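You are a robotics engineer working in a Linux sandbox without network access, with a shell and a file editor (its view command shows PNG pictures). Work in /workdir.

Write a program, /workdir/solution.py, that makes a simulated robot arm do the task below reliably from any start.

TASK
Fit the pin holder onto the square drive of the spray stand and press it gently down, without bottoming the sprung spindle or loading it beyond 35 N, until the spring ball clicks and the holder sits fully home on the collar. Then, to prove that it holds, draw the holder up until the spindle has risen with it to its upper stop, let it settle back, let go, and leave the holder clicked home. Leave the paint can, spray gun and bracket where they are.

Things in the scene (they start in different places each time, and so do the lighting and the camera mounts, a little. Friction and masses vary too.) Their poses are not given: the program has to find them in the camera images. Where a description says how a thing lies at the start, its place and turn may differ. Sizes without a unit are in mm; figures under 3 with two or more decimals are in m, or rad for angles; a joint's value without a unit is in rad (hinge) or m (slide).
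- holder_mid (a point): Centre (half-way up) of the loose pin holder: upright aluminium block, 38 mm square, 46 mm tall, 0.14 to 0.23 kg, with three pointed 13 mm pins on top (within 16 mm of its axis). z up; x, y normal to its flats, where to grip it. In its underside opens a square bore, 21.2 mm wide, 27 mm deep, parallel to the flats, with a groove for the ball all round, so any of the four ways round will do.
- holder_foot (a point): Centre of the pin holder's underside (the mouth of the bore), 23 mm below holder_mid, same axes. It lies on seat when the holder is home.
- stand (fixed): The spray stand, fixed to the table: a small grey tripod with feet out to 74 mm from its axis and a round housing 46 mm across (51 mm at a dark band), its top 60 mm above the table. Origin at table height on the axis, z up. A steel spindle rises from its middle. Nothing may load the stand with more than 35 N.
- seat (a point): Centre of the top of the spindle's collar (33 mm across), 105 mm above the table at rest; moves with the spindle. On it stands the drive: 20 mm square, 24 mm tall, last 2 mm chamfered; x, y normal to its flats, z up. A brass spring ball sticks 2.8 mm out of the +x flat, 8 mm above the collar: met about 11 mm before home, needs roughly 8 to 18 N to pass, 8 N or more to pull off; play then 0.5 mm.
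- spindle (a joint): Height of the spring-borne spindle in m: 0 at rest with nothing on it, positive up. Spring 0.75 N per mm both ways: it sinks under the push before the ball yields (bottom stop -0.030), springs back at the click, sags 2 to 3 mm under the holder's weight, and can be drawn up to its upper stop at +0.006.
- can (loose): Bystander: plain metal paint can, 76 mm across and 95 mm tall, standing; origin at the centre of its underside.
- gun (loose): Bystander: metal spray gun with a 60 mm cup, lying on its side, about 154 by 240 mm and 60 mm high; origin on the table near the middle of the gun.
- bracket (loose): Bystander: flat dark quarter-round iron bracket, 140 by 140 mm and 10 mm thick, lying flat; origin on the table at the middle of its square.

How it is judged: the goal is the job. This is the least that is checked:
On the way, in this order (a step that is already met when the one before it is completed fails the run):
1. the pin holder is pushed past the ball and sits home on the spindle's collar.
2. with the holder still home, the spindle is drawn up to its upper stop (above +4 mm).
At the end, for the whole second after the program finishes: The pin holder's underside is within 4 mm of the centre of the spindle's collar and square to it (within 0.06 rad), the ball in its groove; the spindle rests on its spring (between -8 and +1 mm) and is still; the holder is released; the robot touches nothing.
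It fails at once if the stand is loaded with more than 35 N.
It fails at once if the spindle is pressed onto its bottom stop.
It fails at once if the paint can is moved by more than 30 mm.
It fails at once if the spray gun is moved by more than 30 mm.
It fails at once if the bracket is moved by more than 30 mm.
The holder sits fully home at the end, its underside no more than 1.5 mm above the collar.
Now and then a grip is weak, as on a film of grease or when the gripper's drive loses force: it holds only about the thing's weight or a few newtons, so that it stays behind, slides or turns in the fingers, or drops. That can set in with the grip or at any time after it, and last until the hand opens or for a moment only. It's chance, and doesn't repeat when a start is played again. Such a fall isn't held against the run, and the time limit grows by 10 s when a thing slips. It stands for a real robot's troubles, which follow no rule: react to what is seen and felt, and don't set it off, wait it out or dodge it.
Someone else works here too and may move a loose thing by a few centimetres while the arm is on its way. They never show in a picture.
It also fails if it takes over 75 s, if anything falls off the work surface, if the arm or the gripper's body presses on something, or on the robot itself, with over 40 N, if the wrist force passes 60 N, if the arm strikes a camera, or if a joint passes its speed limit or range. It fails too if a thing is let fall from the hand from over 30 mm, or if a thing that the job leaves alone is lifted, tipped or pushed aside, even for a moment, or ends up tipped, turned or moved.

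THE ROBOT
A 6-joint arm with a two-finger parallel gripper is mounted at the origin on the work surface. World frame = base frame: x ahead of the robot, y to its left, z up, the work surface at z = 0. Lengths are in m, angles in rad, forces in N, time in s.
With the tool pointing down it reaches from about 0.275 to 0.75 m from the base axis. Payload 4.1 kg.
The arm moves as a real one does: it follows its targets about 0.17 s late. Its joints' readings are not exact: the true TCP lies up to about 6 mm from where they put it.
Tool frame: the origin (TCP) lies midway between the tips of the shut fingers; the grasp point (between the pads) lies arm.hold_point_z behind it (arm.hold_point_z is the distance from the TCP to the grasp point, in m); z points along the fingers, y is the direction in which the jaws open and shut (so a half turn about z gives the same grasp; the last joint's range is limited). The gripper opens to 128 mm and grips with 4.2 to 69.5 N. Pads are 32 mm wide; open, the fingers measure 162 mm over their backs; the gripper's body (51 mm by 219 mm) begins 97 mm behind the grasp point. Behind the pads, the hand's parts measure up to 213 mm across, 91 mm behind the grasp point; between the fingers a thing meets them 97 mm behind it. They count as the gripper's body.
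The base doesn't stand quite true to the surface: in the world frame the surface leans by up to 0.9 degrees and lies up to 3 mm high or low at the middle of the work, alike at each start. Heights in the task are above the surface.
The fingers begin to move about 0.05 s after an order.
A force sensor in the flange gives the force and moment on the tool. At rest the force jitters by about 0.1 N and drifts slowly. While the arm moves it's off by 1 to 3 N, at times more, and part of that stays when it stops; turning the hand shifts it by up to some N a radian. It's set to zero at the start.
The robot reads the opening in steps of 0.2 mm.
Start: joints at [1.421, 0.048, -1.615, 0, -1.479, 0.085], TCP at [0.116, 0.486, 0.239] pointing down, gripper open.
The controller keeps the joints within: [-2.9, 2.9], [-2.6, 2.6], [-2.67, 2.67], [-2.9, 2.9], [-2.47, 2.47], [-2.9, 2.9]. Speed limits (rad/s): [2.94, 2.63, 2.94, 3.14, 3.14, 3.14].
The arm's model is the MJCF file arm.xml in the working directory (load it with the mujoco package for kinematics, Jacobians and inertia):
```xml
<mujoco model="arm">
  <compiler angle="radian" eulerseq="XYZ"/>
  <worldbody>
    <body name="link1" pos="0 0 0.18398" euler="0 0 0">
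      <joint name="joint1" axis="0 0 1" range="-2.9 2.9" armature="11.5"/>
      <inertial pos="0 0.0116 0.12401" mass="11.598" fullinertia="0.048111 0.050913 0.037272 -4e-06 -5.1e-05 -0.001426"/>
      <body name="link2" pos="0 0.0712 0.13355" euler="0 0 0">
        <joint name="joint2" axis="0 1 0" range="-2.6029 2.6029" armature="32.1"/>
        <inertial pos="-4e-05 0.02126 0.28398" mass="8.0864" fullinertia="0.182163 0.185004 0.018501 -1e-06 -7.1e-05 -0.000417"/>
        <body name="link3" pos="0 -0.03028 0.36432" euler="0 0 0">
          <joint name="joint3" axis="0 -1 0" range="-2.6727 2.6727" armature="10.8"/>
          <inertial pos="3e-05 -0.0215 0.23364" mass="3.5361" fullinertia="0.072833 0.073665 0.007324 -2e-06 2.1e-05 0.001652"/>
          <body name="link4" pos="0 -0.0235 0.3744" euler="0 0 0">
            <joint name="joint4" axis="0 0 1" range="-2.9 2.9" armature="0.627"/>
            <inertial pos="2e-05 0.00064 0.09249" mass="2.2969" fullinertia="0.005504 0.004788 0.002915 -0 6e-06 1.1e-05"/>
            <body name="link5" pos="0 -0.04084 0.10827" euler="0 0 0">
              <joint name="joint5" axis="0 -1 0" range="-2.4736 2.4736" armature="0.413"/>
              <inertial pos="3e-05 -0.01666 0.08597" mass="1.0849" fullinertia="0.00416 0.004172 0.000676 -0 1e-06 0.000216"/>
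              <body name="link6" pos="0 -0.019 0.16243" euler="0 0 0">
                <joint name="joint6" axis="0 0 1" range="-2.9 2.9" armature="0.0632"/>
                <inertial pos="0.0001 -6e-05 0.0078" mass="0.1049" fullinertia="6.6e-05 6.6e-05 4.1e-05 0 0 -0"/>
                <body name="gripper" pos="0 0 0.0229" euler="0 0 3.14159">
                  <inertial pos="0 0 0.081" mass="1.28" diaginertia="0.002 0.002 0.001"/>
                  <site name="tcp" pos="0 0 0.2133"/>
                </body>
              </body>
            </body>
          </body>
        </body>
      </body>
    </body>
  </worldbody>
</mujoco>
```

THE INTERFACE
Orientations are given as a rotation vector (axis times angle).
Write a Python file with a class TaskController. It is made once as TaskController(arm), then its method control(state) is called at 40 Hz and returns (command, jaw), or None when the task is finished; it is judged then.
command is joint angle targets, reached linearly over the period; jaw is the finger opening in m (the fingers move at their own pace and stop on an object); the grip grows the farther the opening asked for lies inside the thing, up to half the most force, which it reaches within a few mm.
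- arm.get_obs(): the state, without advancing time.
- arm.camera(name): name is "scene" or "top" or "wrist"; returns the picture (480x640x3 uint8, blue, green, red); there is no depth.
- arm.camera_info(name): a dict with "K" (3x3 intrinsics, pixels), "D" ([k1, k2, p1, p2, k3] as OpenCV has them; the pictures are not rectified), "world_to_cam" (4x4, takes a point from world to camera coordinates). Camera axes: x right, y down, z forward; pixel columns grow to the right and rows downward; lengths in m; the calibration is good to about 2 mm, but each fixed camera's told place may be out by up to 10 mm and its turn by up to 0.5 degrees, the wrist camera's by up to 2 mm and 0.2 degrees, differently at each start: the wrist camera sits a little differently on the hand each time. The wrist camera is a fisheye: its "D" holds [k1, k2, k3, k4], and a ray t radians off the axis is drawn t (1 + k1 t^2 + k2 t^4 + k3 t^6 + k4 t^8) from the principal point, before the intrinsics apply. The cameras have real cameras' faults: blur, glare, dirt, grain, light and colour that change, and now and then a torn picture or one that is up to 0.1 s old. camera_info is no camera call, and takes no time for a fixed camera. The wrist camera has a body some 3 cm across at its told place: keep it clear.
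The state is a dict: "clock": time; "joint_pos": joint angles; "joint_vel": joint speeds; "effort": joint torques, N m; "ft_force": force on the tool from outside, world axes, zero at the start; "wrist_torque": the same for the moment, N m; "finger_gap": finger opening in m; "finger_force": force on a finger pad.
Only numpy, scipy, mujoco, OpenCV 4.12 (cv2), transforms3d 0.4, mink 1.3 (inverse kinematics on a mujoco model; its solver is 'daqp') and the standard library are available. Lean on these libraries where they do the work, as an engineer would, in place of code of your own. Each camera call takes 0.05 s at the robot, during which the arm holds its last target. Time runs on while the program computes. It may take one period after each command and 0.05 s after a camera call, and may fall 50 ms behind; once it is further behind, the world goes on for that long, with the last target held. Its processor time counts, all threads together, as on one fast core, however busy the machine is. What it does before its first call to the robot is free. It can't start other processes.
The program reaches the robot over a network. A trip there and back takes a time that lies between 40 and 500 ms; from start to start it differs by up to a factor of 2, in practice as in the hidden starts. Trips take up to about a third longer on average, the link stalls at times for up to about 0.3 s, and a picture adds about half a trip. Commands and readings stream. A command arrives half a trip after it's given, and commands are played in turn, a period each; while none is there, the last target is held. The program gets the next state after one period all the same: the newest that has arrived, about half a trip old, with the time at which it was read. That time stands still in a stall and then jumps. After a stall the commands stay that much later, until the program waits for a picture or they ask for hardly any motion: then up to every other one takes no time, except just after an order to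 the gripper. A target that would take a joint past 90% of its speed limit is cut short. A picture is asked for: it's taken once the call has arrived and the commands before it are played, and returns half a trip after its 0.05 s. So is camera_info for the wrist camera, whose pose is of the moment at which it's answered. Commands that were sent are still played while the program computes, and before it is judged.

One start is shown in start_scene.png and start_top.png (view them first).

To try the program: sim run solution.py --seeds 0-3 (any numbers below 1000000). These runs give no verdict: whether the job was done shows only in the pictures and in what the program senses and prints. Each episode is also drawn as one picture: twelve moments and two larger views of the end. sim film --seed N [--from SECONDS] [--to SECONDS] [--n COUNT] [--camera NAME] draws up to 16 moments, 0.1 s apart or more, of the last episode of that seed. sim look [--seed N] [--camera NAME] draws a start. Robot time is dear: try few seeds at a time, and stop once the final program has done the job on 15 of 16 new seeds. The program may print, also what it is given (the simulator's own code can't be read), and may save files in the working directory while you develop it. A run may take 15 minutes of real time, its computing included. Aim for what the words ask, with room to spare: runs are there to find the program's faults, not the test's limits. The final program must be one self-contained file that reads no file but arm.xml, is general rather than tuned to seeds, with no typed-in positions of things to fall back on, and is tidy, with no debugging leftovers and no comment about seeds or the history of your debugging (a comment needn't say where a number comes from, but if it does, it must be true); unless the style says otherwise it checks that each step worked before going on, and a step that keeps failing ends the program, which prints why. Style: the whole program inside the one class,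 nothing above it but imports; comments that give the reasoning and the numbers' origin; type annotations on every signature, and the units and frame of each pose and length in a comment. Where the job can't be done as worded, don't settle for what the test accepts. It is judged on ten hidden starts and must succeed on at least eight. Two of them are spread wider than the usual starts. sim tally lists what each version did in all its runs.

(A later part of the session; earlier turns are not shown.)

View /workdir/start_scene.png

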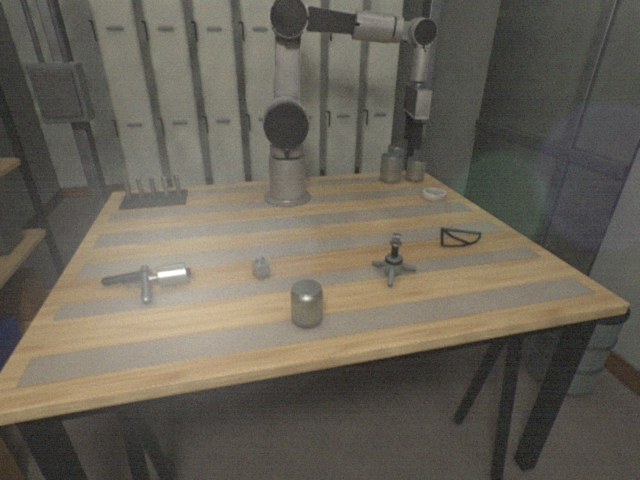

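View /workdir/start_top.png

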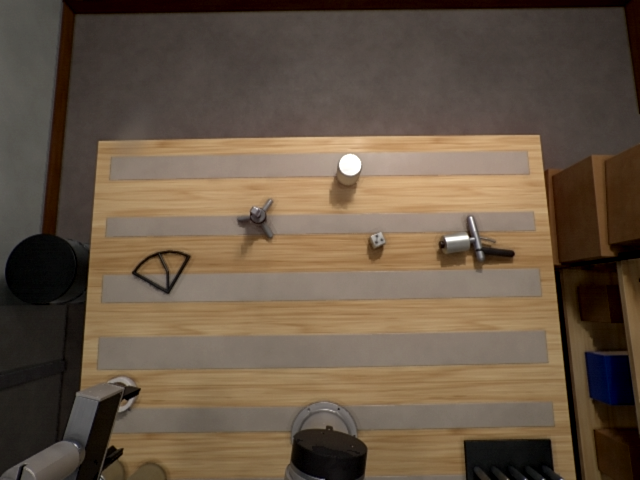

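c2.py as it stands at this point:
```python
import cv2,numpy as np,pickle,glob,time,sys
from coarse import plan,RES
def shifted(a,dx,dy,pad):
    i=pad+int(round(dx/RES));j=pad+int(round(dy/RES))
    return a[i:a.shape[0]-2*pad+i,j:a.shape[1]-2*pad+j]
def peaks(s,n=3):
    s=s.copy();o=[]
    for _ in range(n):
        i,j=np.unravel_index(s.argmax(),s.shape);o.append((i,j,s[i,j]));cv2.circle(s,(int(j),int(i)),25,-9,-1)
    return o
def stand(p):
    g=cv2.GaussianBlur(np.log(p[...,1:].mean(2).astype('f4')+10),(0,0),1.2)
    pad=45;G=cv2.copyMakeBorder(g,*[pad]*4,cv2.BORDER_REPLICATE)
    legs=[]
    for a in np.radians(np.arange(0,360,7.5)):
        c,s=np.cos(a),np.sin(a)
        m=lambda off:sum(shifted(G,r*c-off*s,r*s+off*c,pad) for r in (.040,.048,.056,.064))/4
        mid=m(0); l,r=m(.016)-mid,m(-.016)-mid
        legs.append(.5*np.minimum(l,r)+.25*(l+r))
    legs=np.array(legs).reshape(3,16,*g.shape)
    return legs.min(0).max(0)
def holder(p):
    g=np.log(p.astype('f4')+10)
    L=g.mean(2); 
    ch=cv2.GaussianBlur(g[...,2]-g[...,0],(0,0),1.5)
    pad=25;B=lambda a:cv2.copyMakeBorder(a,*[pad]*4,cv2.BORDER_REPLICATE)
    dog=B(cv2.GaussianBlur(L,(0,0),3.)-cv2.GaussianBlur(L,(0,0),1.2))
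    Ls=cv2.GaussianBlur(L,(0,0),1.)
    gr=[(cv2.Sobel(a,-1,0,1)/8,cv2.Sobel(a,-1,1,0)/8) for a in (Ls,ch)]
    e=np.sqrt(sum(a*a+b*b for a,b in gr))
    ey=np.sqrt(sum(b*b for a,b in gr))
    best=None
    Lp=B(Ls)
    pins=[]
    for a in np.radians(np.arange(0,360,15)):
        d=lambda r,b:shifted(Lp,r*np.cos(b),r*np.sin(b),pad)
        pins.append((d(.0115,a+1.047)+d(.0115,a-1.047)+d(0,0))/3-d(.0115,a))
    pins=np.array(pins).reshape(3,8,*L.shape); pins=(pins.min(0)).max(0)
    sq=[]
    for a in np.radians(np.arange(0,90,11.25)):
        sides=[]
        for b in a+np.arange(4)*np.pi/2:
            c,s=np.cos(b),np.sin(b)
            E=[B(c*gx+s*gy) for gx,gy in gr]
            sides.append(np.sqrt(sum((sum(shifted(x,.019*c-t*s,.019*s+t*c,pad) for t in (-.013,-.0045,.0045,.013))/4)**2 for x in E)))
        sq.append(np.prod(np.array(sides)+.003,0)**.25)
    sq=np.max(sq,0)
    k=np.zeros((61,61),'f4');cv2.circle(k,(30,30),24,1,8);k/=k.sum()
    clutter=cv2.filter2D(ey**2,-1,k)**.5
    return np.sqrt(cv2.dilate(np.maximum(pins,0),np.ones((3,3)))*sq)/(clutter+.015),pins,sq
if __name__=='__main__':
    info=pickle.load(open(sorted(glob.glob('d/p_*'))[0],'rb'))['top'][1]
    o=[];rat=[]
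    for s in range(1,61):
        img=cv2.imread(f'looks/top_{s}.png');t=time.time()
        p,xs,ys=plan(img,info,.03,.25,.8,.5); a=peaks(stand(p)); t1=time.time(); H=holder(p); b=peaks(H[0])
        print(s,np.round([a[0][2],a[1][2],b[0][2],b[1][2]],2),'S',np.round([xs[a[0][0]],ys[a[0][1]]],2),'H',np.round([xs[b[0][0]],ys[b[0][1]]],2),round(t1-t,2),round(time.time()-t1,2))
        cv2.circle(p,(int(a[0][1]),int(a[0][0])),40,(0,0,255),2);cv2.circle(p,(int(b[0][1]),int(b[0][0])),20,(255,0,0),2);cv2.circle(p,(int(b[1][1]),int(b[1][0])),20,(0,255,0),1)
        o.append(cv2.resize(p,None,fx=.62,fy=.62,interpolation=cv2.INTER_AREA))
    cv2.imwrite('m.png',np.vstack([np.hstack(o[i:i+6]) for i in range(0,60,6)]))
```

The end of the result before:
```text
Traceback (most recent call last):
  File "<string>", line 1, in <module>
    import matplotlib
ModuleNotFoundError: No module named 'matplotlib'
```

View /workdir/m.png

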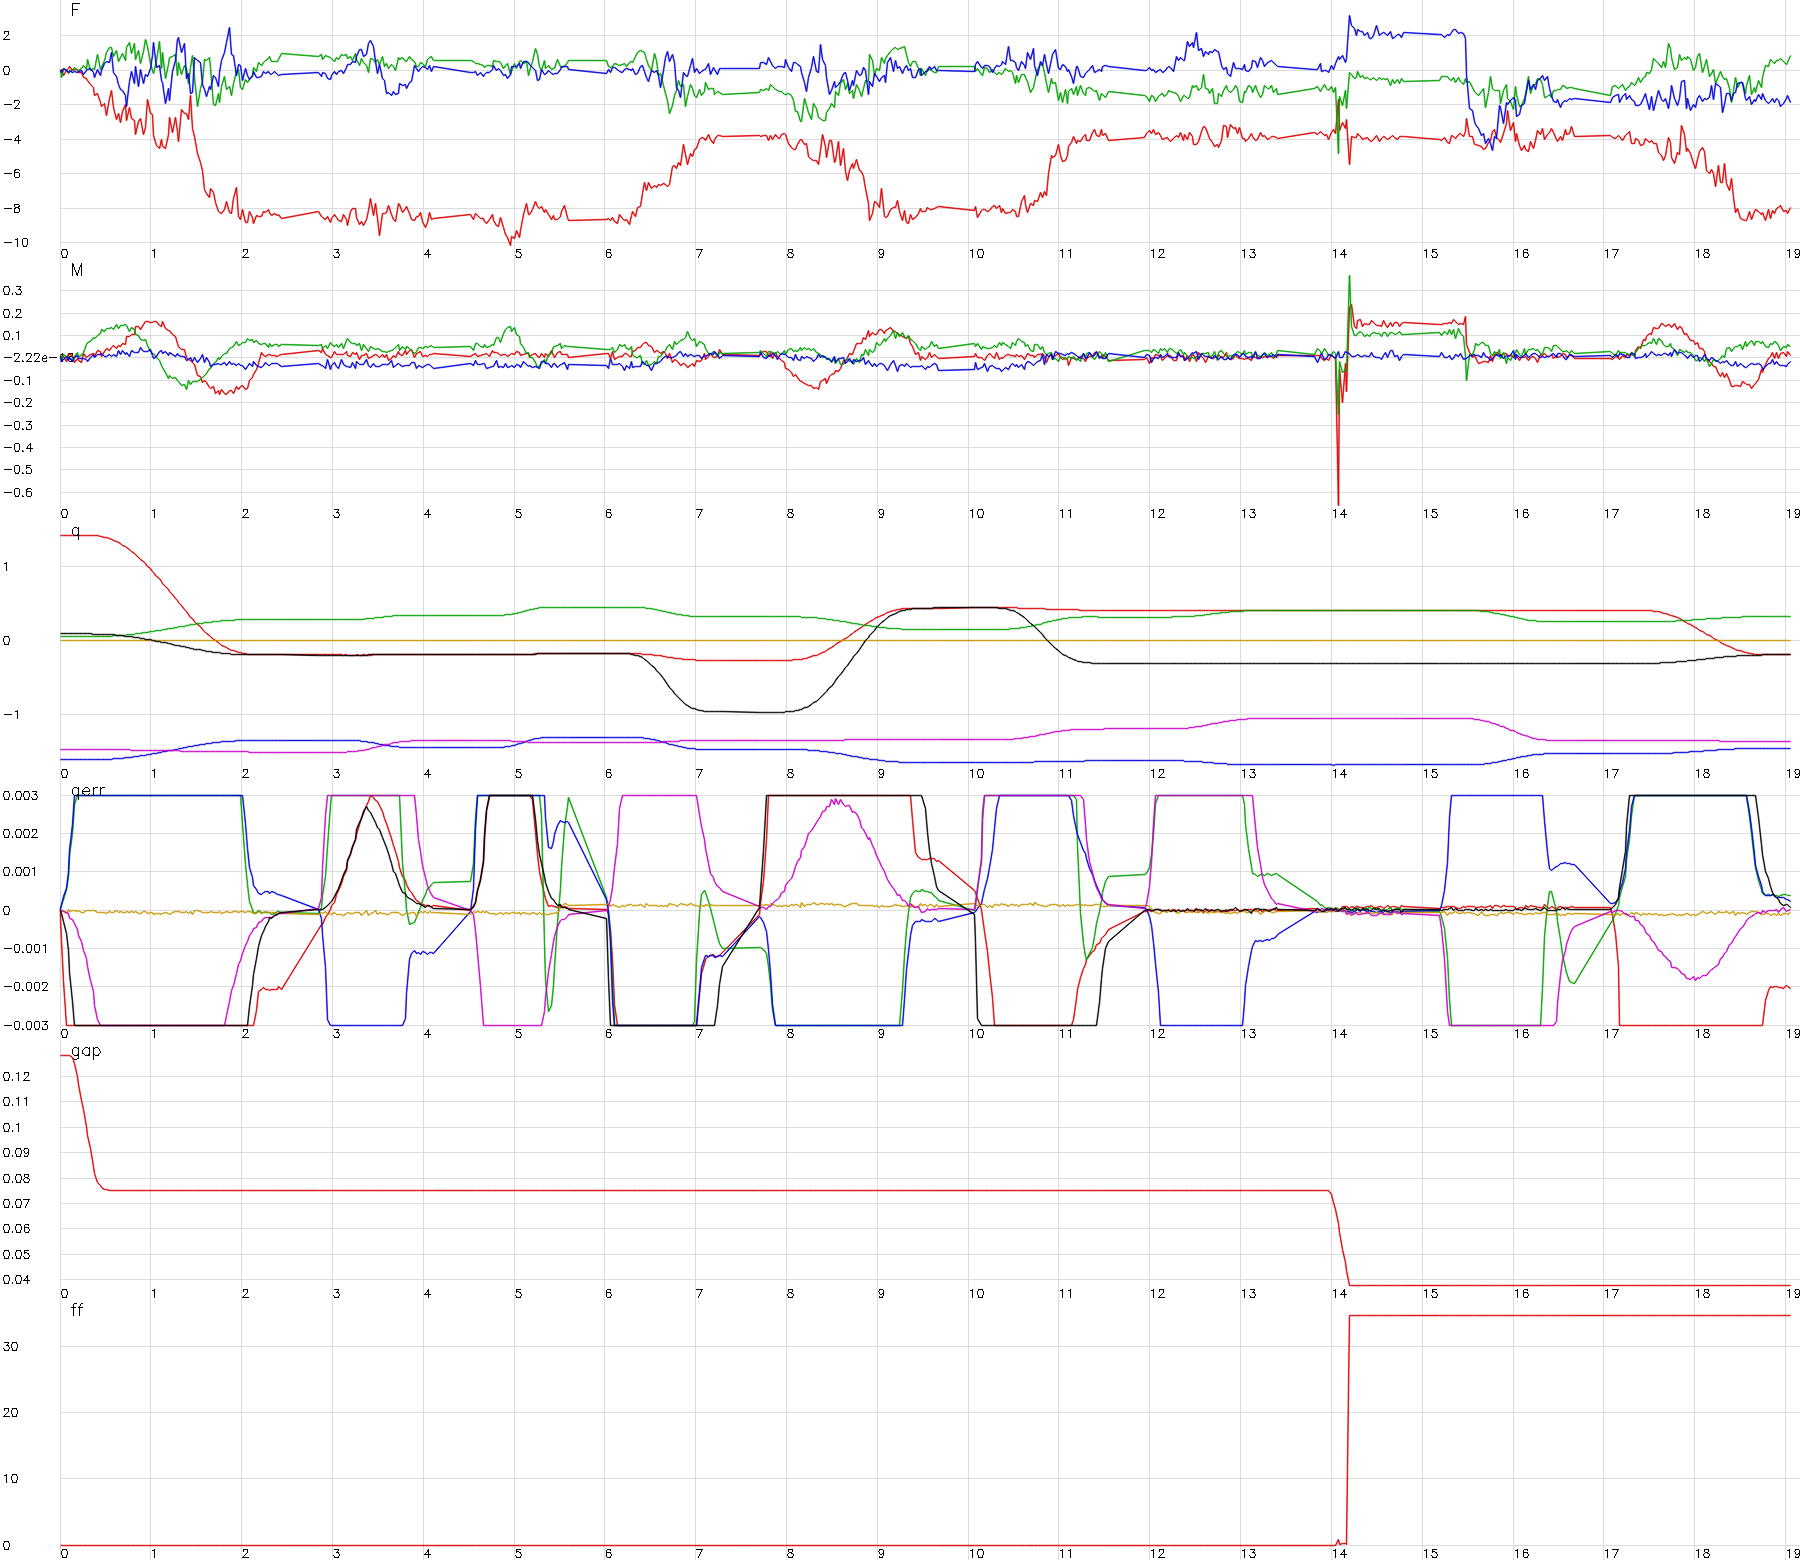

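```bash
cd /workdir; cat > geo.py <<'E'
import cv2,numpy as np,pickle
from scipy.optimize import least_squares
np.set_printoptions(precision=4,suppress=True,linewidth=150)
def proj(i,P):
    T=i['world_to_cam'];C=P@T[:3,:3].T+T[:3,3];r=np.hypot(C[...,0],C[...,1]);t=np.arctan2(r,C[...,2]);k=i['D']
    s=t*(1+k[0]*t*t+k[1]*t**4)/r;K=i['K'];return np.stack([K[0,0]*s*C[...,0]+K[0,2],K[1,1]*s*C[...,1]+K[1,2]],-1)
def circ(r,z,n=60):
    a=np.linspace(0,2*np.pi,n);return np.c_[r*np.cos(a),r*np.sin(a),a*0+z]
def sq(h,z):return np.array([[h,h,z],[-h,h,z],[-h,-h,z],[h,-h,z],[h,h,z]])
if __name__=='__main__':
    # hand-picked points in the zoomed crops: (view, crop centre, px in 5x crop)
    W={k:pickle.load(open(f'd/w{k}.pkl','rb'))[0] for k in (1,2)}
    px=lambda c,p:np.array(c)-48+(np.array(p)+.5)/5-.5
    def tri(obs,k):
        r=least_squares(lambda P:np.concatenate([proj(W[k][v][2],P)-u for v,u in obs]),[.55,0,.05]);return r.x,np.abs(r.fun).max()
    C={1:[(333,195),(335,205),(335,238),(340,185)],2:[(330,205),(333,222),(333,250),(330,200)]}
    for k,name,pts in [(1,'top',[(250,265),(742-480,308),(1215-960,332),(1720-1440,282)]),(1,'band',[(236,241),(715-480,260),(1194-960,248),(1683-1440,257)]),(1,'foot',[(115,72),(565-480,46),(1048-960,22),None]),
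        (2,'top',[(252,1250-960),(743-480,1285-960),(1212-960,1333-960),(1695-1440,1235-960)]),(2,'band',[(241,1213-960),(718-480,1212-960),(1190-960,1215-960),(1676-1440,1192-960)])]:
        print(k,name,tri([(v,px(C[k][v],p)) for v,p in enumerate(pts) if p],k))
    im=[cv2.resize(W[2][4][1][160:280,20:170],None,fx=6,fy=6,interpolation=cv2.INTER_CUBIC),cv2.resize(W[2][5][1][185:305,0:150],None,fx=6,fy=6,interpolation=cv2.INTER_CUBIC)]
    cv2.imwrite('m.png',np.hstack(im))
E
python geo.py
```

View /workdir/m.png

```text
1 top (array([ 0.6131, -0.1663,  0.1208]), np.float64(0.9334592560116732))
1 band (array([ 0.613 , -0.1652,  0.053 ]), np.float64(0.5577749826052525))
1 foot (array([ 0.6669, -0.1244,  0.0013]), np.float64(0.5140291042961849))
2 top (array([0.5346, 0.2227, 0.13  ]), np.float64(0.6948241527878167))
2 band (array([0.5342, 0.2235, 0.0541]), np.float64(0.749602127437413))
```

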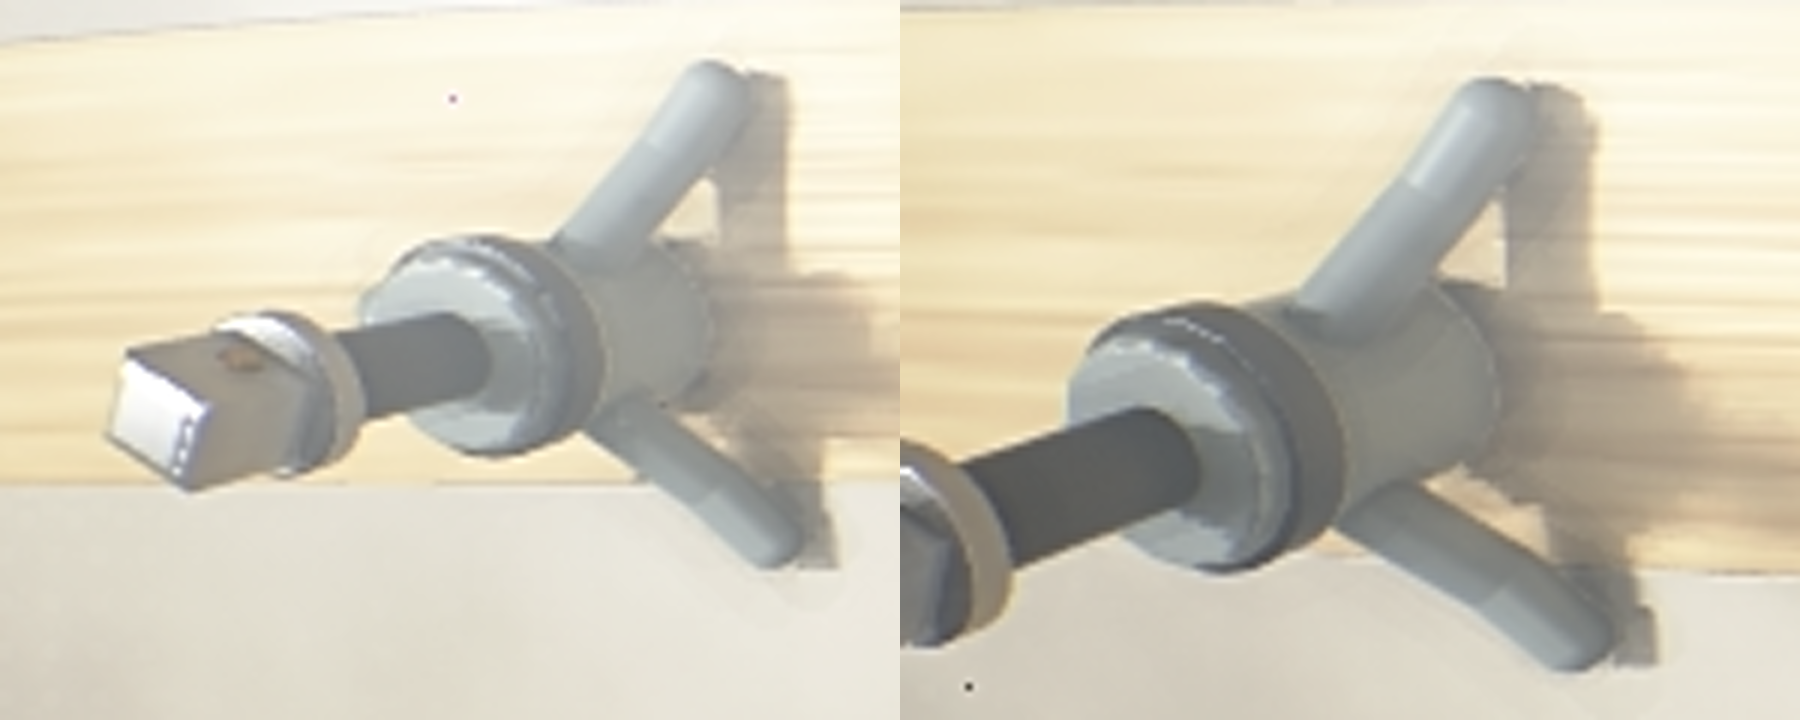

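```bash
cd /workdir; cat > vis.py <<'E'
from typing import Callable, NamedTuple
import cv2, numpy as np
from numpy.lib.stride_tricks import sliding_window_view
from scipy.spatial.transform import Rotation

class V:
    class View(NamedTuple):
        planes: np.ndarray
        K: np.ndarray
        D: np.ndarray
        to_cam: np.ndarray

    @classmethod
    def _view(cls, picture, K, D, to_cam):
        b, g, r = cv2.split(cv2.GaussianBlur(picture.astype(np.float32), (0, 0), 0.6))
        planes = cv2.merge([cv2.log(0.2 * b + 0.5 * g + 0.3 * r + 20), 0.7 * cv2.log((r + 20) / (b + 20))])
        return cls.View(planes, K, D, to_cam)

    @staticmethod
    def _pose(p, rotvec):
        T = np.eye(4); T[:3, :3] = Rotation.from_rotvec(rotvec).as_matrix(); T[:3, 3] = p
        return T

    @staticmethod
    def _apply(T, P):
        return P @ T[:3, :3].T + T[:3, 3]

    def _project(self, view, P):
        c = self._apply(view.to_cam, P.reshape(-1, 3))
        if len(view.D) == 4:
            uv = cv2.fisheye.distortPoints((c[:, :2] / c[:, 2:])[None], view.K, view.D)
        else:
            uv = cv2.projectPoints(c, np.zeros(3), np.zeros(3), view.K, view.D)[0]
        return uv.reshape(*P.shape[:-1], 2)

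    # strokes: rows of (start xyz, end xyz, dark, weight)
    @staticmethod
    def _strokes(corners, pieces=1, dark=0, weight=1.0):
        c = np.asarray(corners, float)
        u = np.linspace(0, 1, pieces + 1)[:, None]
        p = c[:-1, None] + u * np.diff(c, axis=0)[:, None]
        a, b = p[:, :-1].reshape(-1, 3), p[:, 1:].reshape(-1, 3)
        return np.c_[a, b, np.full(len(a), dark), np.full(len(a), weight)]

    @staticmethod
    def _ring(radius, z, sides, x=0.0, y=0.0):
        a = (np.arange(sides + 1) + 0.5) * 2 * np.pi / sides
        r = radius / np.cos(np.pi / sides)
        return np.c_[x + r * np.cos(a), y + r * np.sin(a), np.full(sides + 1, z)]

    LEG = np.array([[.032, 0, .031], [.064, 0, .0095]]); LR=.0075; BAND=.055; PINR=.012
    def _legs(self, eye):
        out = []
        for turn in Rotation.from_euler('z', np.arange(3)[:, None] * 2 * np.pi / 3).as_matrix():
            root, foot = self.LEG @ turn.T
            side = np.cross(foot - root, eye - (root + foot) / 2)
            side *= self.LR / np.linalg.norm(side)
            out += [self._strokes([root + side, foot + side], 4, 1), self._strokes([foot - side, root - side], 4, 1)]
        return np.vstack(out)

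    def _stand_pattern(self):
        tips=[self._strokes(self._apply(self._pose([0,0,0],[0,0,a]),np.array([[.073,-.003,.008],[.073,.003,.008]])),1,1,2) for a in np.arange(3)*2*np.pi/3]
        return np.vstack([self._legs(np.array([0, 0, 1.])), self._strokes(self._ring(.0255, self.BAND, 12), 1, 1)]+tips)

    def _holder_pattern(self):
        pins = [self._strokes(self._ring(.0035, .049, 4, self.PINR * np.cos(a), self.PINR * np.sin(a)), 1, 1, .8) for a in np.arange(3) * 2 * np.pi / 3]
        return np.vstack([self._strokes(self._ring(.019, .046, 4), 4)] + pins)

    def _stand_edges(self, eye):
        s=self._strokes
        parts = [self._legs(eye), s(self._ring(.0255, self.BAND, 24), 1, 1), s(self._ring(.0165, .105, 16), 1, 0, .5),
                 s(self._ring(.010, .127, 4), 3, 0, 1.5), s(self._ring(.008, .129, 4), 3, 0, .7)]
        e = np.vstack(parts)
        mid = (e[:, :3] + e[:, 3:6]) / 2
        seen = np.ones(len(e), bool)
        for z, radius, order in ((.055, .027, 2), (.100, .018, 2), (.105, .018, 2), (.112, .0115, np.inf), (.120, .0115, np.inf), (.1265, .0115, np.inf)):
            hit = mid + (eye - mid) * ((z - mid[:, 2:]) / (eye[2] - mid[:, 2:]))
            seen &= (mid[:, 2] > z - 1e-4) | (np.linalg.norm(hit[:, :2], order, axis=1) > radius)
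        return e[seen]

    def _holder_edges(self, eye):
        top, base = self._ring(.019, .046, 4), self._ring(.019, 0, 4)
        out = [self._strokes(top, 6)]
        facing = [(eye[:2] @ (base[i] + base[i + 1])[:2]) / .038 > .019 + .012 for i in range(4)]
        for i in range(4):
            if facing[i]:
                out.append(self._strokes(base[i:i + 2], 6))
            if facing[i] or facing[i - 1]:
                out.append(self._strokes([base[i], top[i]], 2, 0, .7))
        return np.vstack(out)

    BINS = 16
    def _responses(self, view, lo, hi, zoom):
        """maps (2*BINS... ) for the pixel window lo..hi"""
        size = ((hi - lo) * zoom).astype(int)
        M = np.array([[1 / zoom, 0, lo[0]], [0, 1 / zoom, lo[1]]])
        a = cv2.warpAffine(view.planes, M, tuple(size), flags=cv2.INTER_CUBIC | cv2.WARP_INVERSE_MAP, borderMode=cv2.BORDER_REPLICATE)
        gu, gv = cv2.Sobel(a, -1, 1, 0, scale=zoom / 8), cv2.Sobel(a, -1, 0, 1, scale=zoom / 8)
        (lu, cu), (lv, cv) = cv2.split(gu), cv2.split(gv)
        lum2 = lu * lu + lv * lv; all2 = lum2 + cu * cu + cv * cv
        floor = max(self.F0 ** 2, self.F1 * float(np.median(all2[::4, ::4])))
        maps = np.empty((2, self.BINS, *lu.shape), np.uint8)
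        k = np.ones((3, 3), np.uint8)
        for i in range(self.BINS // 2):
            c, s = float(np.cos(2 * np.pi * i / self.BINS)), float(np.sin(2 * np.pi * i / self.BINS))
            l, h = c * lu + s * lv, c * cu + s * cv
            e2 = l * l + h * h
            either = e2 * e2 / ((all2 + floor) * (all2 + 1e-9))
            dark = l * l * l * abs(l) / ((lum2 + floor) * (lum2 + 1e-9))
            j = i + self.BINS // 2
            maps[0, i] = maps[0, j] = 255 * either
            maps[1, i], maps[1, j] = 255 * np.maximum(dark, 0), 255 * np.maximum(-dark, 0)
        return maps
    F0=.02;F1=4

    def _search(self, view, pattern, yaws, centres, span, zoom):
        turned = np.stack([pattern[:, :6].reshape(-1, 2, 3) @ R.T for R in Rotation.from_euler('z', yaws[:, None]).as_matrix()])
        top = pattern[:, 2].mean()
        reach = span * 1.5 + abs(pattern[:, :2]).max() + .01
        box = self._project(view, centres[:, None] + np.array([[x, y, z] for x in (-reach, reach) for y in (-reach, reach) for z in (0, .06)])).reshape(-1, 2)
        lo, hi = np.floor(box.min(0)) - 8, np.ceil(box.max(0)) + 8
        maps = self._responses(view, lo, hi, zoom)
        dark, weight = pattern[:, 6].astype(int), (pattern[:, 7] / pattern[:, 7].sum() / 255).astype(np.float32)
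        found = []
        for centre in centres:
            o, ex, ey = self._project(view, centre + np.array([[0, 0, top], [.01, 0, top], [0, .01, top]])) * zoom
            J = np.c_[ex - o, ey - o] / .01
            n = int(span * np.sqrt(abs(np.linalg.det(J)))) + 1
            uv = (self._project(view, turned + centre) - lo) * zoom
            d = uv[:, :, 1] - uv[:, :, 0]
            bins = np.rint(np.arctan2(d[..., 0], -d[..., 1]) / (2 * np.pi) * self.BINS).astype(int) % self.BINS
            win = sliding_window_view(maps, (2 * n + 1, 2 * n + 1), axis=(2, 3))
            u, v = np.clip(np.rint(uv.mean(2)).astype(int) - n, 0, np.array(win.shape[3:1:-1]) - 1).transpose(2, 0, 1)
            score = np.stack([weight @ win[dark, bins[k], v[k], u[k]].reshape(len(weight), -1) for k in range(len(yaws))])
            k, at = np.unravel_index(score.argmax(), score.shape)
            shift = np.linalg.solve(J, np.array([at % (2 * n + 1), at // (2 * n + 1)]) - n)
            found.append((float(score[k, at]), self._pose(centre + np.r_[shift, 0], [0, 0, yaws[k]])))
        return sorted(found, key=lambda f: -f[0])

    def _fit(self, views, edges, pose, sigma, widths=(2.5, 1.5, 1.0, 0.7, 0.7), dbg=None):
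        offsets = np.arange(-6, 6.01, .5)
        start = pose; total = np.zeros(6); prior = np.diag(1 / np.asarray(sigma) ** 2)
        for width in widths:
            rows, gaps, weights, full = [], [], [], 0
            for view in views:
                e = edges(np.linalg.inv(view.to_cam @ pose)[:3, 3])
                ends = self._apply(pose, e[:, :6].reshape(-1, 2, 3))
                uv = self._project(view, ends)
                d = uv[:, 1] - uv[:, 0]
                normal = np.c_[-d[:, 1], d[:, 0]] / (np.linalg.norm(d, axis=1, keepdims=True) + 1e-9)
                along = uv[:, :1] + np.linspace(.1, .9, 5)[:, None] * d[:, None]
                grid = (along[:, :, None] + offsets[:, None] * normal[:, None, None]).astype(np.float32)
                profile = cv2.remap(view.planes, grid.reshape(len(e), -1, 2), None, cv2.INTER_CUBIC).reshape(len(e), 5, -1, 2).mean(1)
                slope = profile[:, 2:] - profile[:, :-2]
                g = np.where(e[:, 6:7] > 0, np.maximum(slope[..., 0], 0), np.linalg.norm(slope, axis=2))
                peak = (g[:, 1:-1] >= g[:, :-2]) & (g[:, 1:-1] > g[:, 2:])
                merit = peak * np.sqrt(g[:, 1:-1]) * np.exp(-.5 * (offsets[2:-2] / (1.5*width)) ** 2)
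                k = merit.argmax(1); i = np.arange(len(e))
                a, b, c = g[i, k], g[i, k + 1], g[i, k + 2]
                gap = offsets[k + 2] + .25 * np.clip((a - c) / np.minimum(a - 2 * b + c, -1e-9), -1, 1)
                mid = ends.mean(1)
                moved = self._project(view, mid[:, None] + np.vstack([np.zeros(3), 1e-4 * np.eye(3)]))
                pull = np.einsum('nij,nj->ni', moved[:, 1:] - moved[:, :1], normal) / 1e-4
                rows.append(np.c_[pull, np.cross(mid - pose[:3, 3], pull)])
                gaps.append(gap); weights.append(e[:, 7] * peak[i, k] * b * b / (b * b + .025 ** 2)); full += e[:, 7].sum()
            A, gap, w = np.vstack(rows), np.concatenate(gaps), np.concatenate(weights)
            step = np.zeros(6)
            for _ in range(5):
                robust = w / (1 + ((gap - A @ step) / (.7*width)) ** 2)
                H = A.T @ (A * robust[:, None]) / .5 ** 2 + prior
                step = np.linalg.solve(H, A.T @ (robust * gap) / .5 ** 2 - prior @ total)
            total += step
            pose = self._pose(start[:3, 3] + total[:3], total[3:]); pose[:3, :3] = pose[:3, :3] @ start[:3, :3]
        if dbg is not None: dbg['sd']=np.sqrt(np.diag(np.linalg.inv(H))); dbg['res']=gap-A@step; dbg['w']=w
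        return pose, float((w * (abs(gap - A @ step) < 1)).sum() / full)

def draw(v,img,view,e,pose,half=48,z=5):
    uv=v._project(view,v._apply(pose,e[:,:6].reshape(-1,2,3))); c=np.rint(np.median(uv.reshape(-1,2),0)).astype(int)
    M=np.array([[z,0,z*(half-c[0])],[0,z,z*(half-c[1])]],float)
    o=cv2.warpAffine(img,M,(2*half*z,)*2,flags=cv2.INTER_CUBIC)
    for a,b in (uv-c+half)*z: 
        a,b=a+.2*(b-a),b+.2*(a-b);cv2.line(o,tuple((a*16).astype(int)),tuple((b*16).astype(int)),(0,0,255),1,cv2.LINE_AA,4)
    return o
def show(T): return np.r_[T[:3,3]*1000,np.degrees(Rotation.from_matrix(T[:3,:3]).as_euler('ZYX'))].round(1)
E
cat > t1.py <<'E'
from vis import *
import pickle,glob,time,sys
cv2.setNumThreads(1)
v=V();info=pickle.load(open(sorted(glob.glob('d/p_*'))[0],'rb'))['top'][1]
C=np.array([[x,y,0] for x in np.arange(.3,.76,.08) for y in np.arange(-.48,.49,.08)]);o=[];M=[]
for s in range(1,61):
    img=cv2.imread(f'looks/top_{s}.png');t=time.time();w=v._view(img,info['K'],info['D'],info['world_to_cam']);r=[]
    for pat,y,z,col in ((v._stand_pattern(),np.arange(0,120,6),1.,(0,0,255)),(v._holder_pattern(),np.arange(0,360,10),2.,(255,0,0))):
        f=v._search(w,pat,np.radians(y),C,.042,z); b=f[0]; n=next(g for g in f if np.linalg.norm(g[1][:3,3]-b[1][:3,3])>.05);r+=[b[0],n[0]]
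        cv2.circle(img,tuple(v._project(w,b[1][:3,3]+[0,0,.04]).astype(int)),20,col,2)
    M.append(r);print(s,np.round(r,2),round(time.time()-t,2),end=' | ');o.append(cv2.resize(img[150:320,100:540],None,fx=.7,fy=.7,interpolation=cv2.INTER_AREA))
M=np.array(M);print('\n',np.sort(M[:,0]-M[:,1])[:8],np.sort(M[:,2]-M[:,3])[:8])
cv2.imwrite('m.png',np.vstack([np.hstack(o[i:i+6]) for i in range(0,60,6)]))
E
OMP_NUM_THREADS=1 python t1.py
```

View /workdir/m.png

```text
1 [0.58 0.55 0.74 0.51] 0.47 | 2 [0.57 0.46 0.69 0.61] 0.43 | 3 [0.52 0.43 0.69 0.56] 0.42 | 4 [0.52 0.5  0.85 0.54] 0.41 | 5 [0.61 0.47 0.87 0.56] 0.41 | 6 [0.48 0.45 0.83 0.5 ] 0.41 | 7 [0.62 0.48 0.78 0.62] 0.42 | 8 [0.55 0.49 0.75 0.57] 0.41 | 9 [0.56 0.55 0.67 0.55] 0.41 | 10 [0.57 0.49 0.84 0.52] 0.41 | 11 [0.6  0.5  0.77 0.55] 0.41 | 12 [0.57 0.48 0.87 0.59] 0.35 | 13 [0.48 0.44 0.81 0.52] 0.37 | 14 [0.54 0.49 0.57 0.57] 0.37 | 15 [0.54 0.53 0.85 0.52] 0.38 | 16 [0.58 0.46 0.77 0.54] 0.38 | 17 [0.52 0.5  0.76 0.61] 0.39 | 18 [0.62 0.52 0.57 0.55] 0.39 | 19 [0.57 0.52 0.8  0.62] 0.34 | 20 [0.58 0.52 0.75 0.57] 0.33 | 21 [0.56 0.49 0.67 0.59] 0.28 | 22 [0.55 0.49 0.76 0.57] 0.38 | 23 [0.66 0.5  0.84 0.55] 0.3 | 24 [0.51 0.47 0.88 0.63] 0.31 | 25 [0.56 0.45 0.74 0.52] 0.29 | 26 [0.49 0.48 0.73 0.56] 0.37 | 27 [0.56 0.47 0.75 0.55] 0.35 | 28 [0.64 0.46 0.8  0.54] 0.43 | 29 [0.6  0.47 0.81 0.55] 0.36 | 30 [0.55 0.49 0.77 0.59] 0.35 | 31 [0.52 0.47 0.69 0.52] 0.35 | 32 [0.53 0.46 0.88 0.57] 0.3 | 33 [0.54 0.53 0.81 0.54] 0.32 | 34 [0.55 0.46 0.75 0.58] 0.28 | 35 [0.56 0.41 0.78 0.57] 0.27 | 36 [0.51 0.5  0.79 0.58] 0.27 | 37 [0.6  0.49 0.83 0.56] 0.27 | 38 [0.57 0.51 0.69 0.56] 0.28 | 39 [0.57 0.55 0.81 0.55] 0.27 | 40 [0.62 0.51 0.8  0.53] 0.29 | 41 [0.55 0.54 0.86 0.55] 0.27 | 42 [0.58 0.49 0.77 0.54] 0.3 | 43 [0.54 0.51 0.89 0.57] 0.31 | 44 [0.59 0.52 0.62 0.56] 0.34 | 45 [0.59 0.49 0.73 0.63] 0.31 | 46 [0.51 0.47 0.66 0.55] 0.33 | 47 [0.56 0.46 0.74 0.57] 0.3 | 48 [0.55 0.5  0.72 0.59] 0.28 | 49 [0.63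 0.49 0.83 0.63] 0.28 | 50 [0.61 0.5  0.8  0.55] 0.28 | 51 [0.65 0.48 0.73 0.53] 0.28 | 52 [0.53 0.47 0.85 0.58] 0.29 | 53 [0.56 0.47 0.85 0.54] 0.28 | 54 [0.56 0.45 0.77 0.56] 0.28 | 55 [0.59 0.47 0.76 0.58] 0.27 | 56 [0.52 0.44 0.72 0.58] 0.28 | 57 [0.59 0.52 0.86 0.54] 0.28 | 58 [0.5  0.5  0.79 0.58] 0.28 | 59 [0.56 0.45 0.72 0.53] 0.28 | 60 [0.65 0.48 0.9  0.59] 0.28 | 
 [0.0015873  0.00177404 0.00373483 0.01017743 0.01204479 0.0140056
 0.01437908 0.01465923] [0.00306362 0.01905644 0.06786156 0.08155638 0.08792913 0.09460777
 0.11694241 0.12484682]
```

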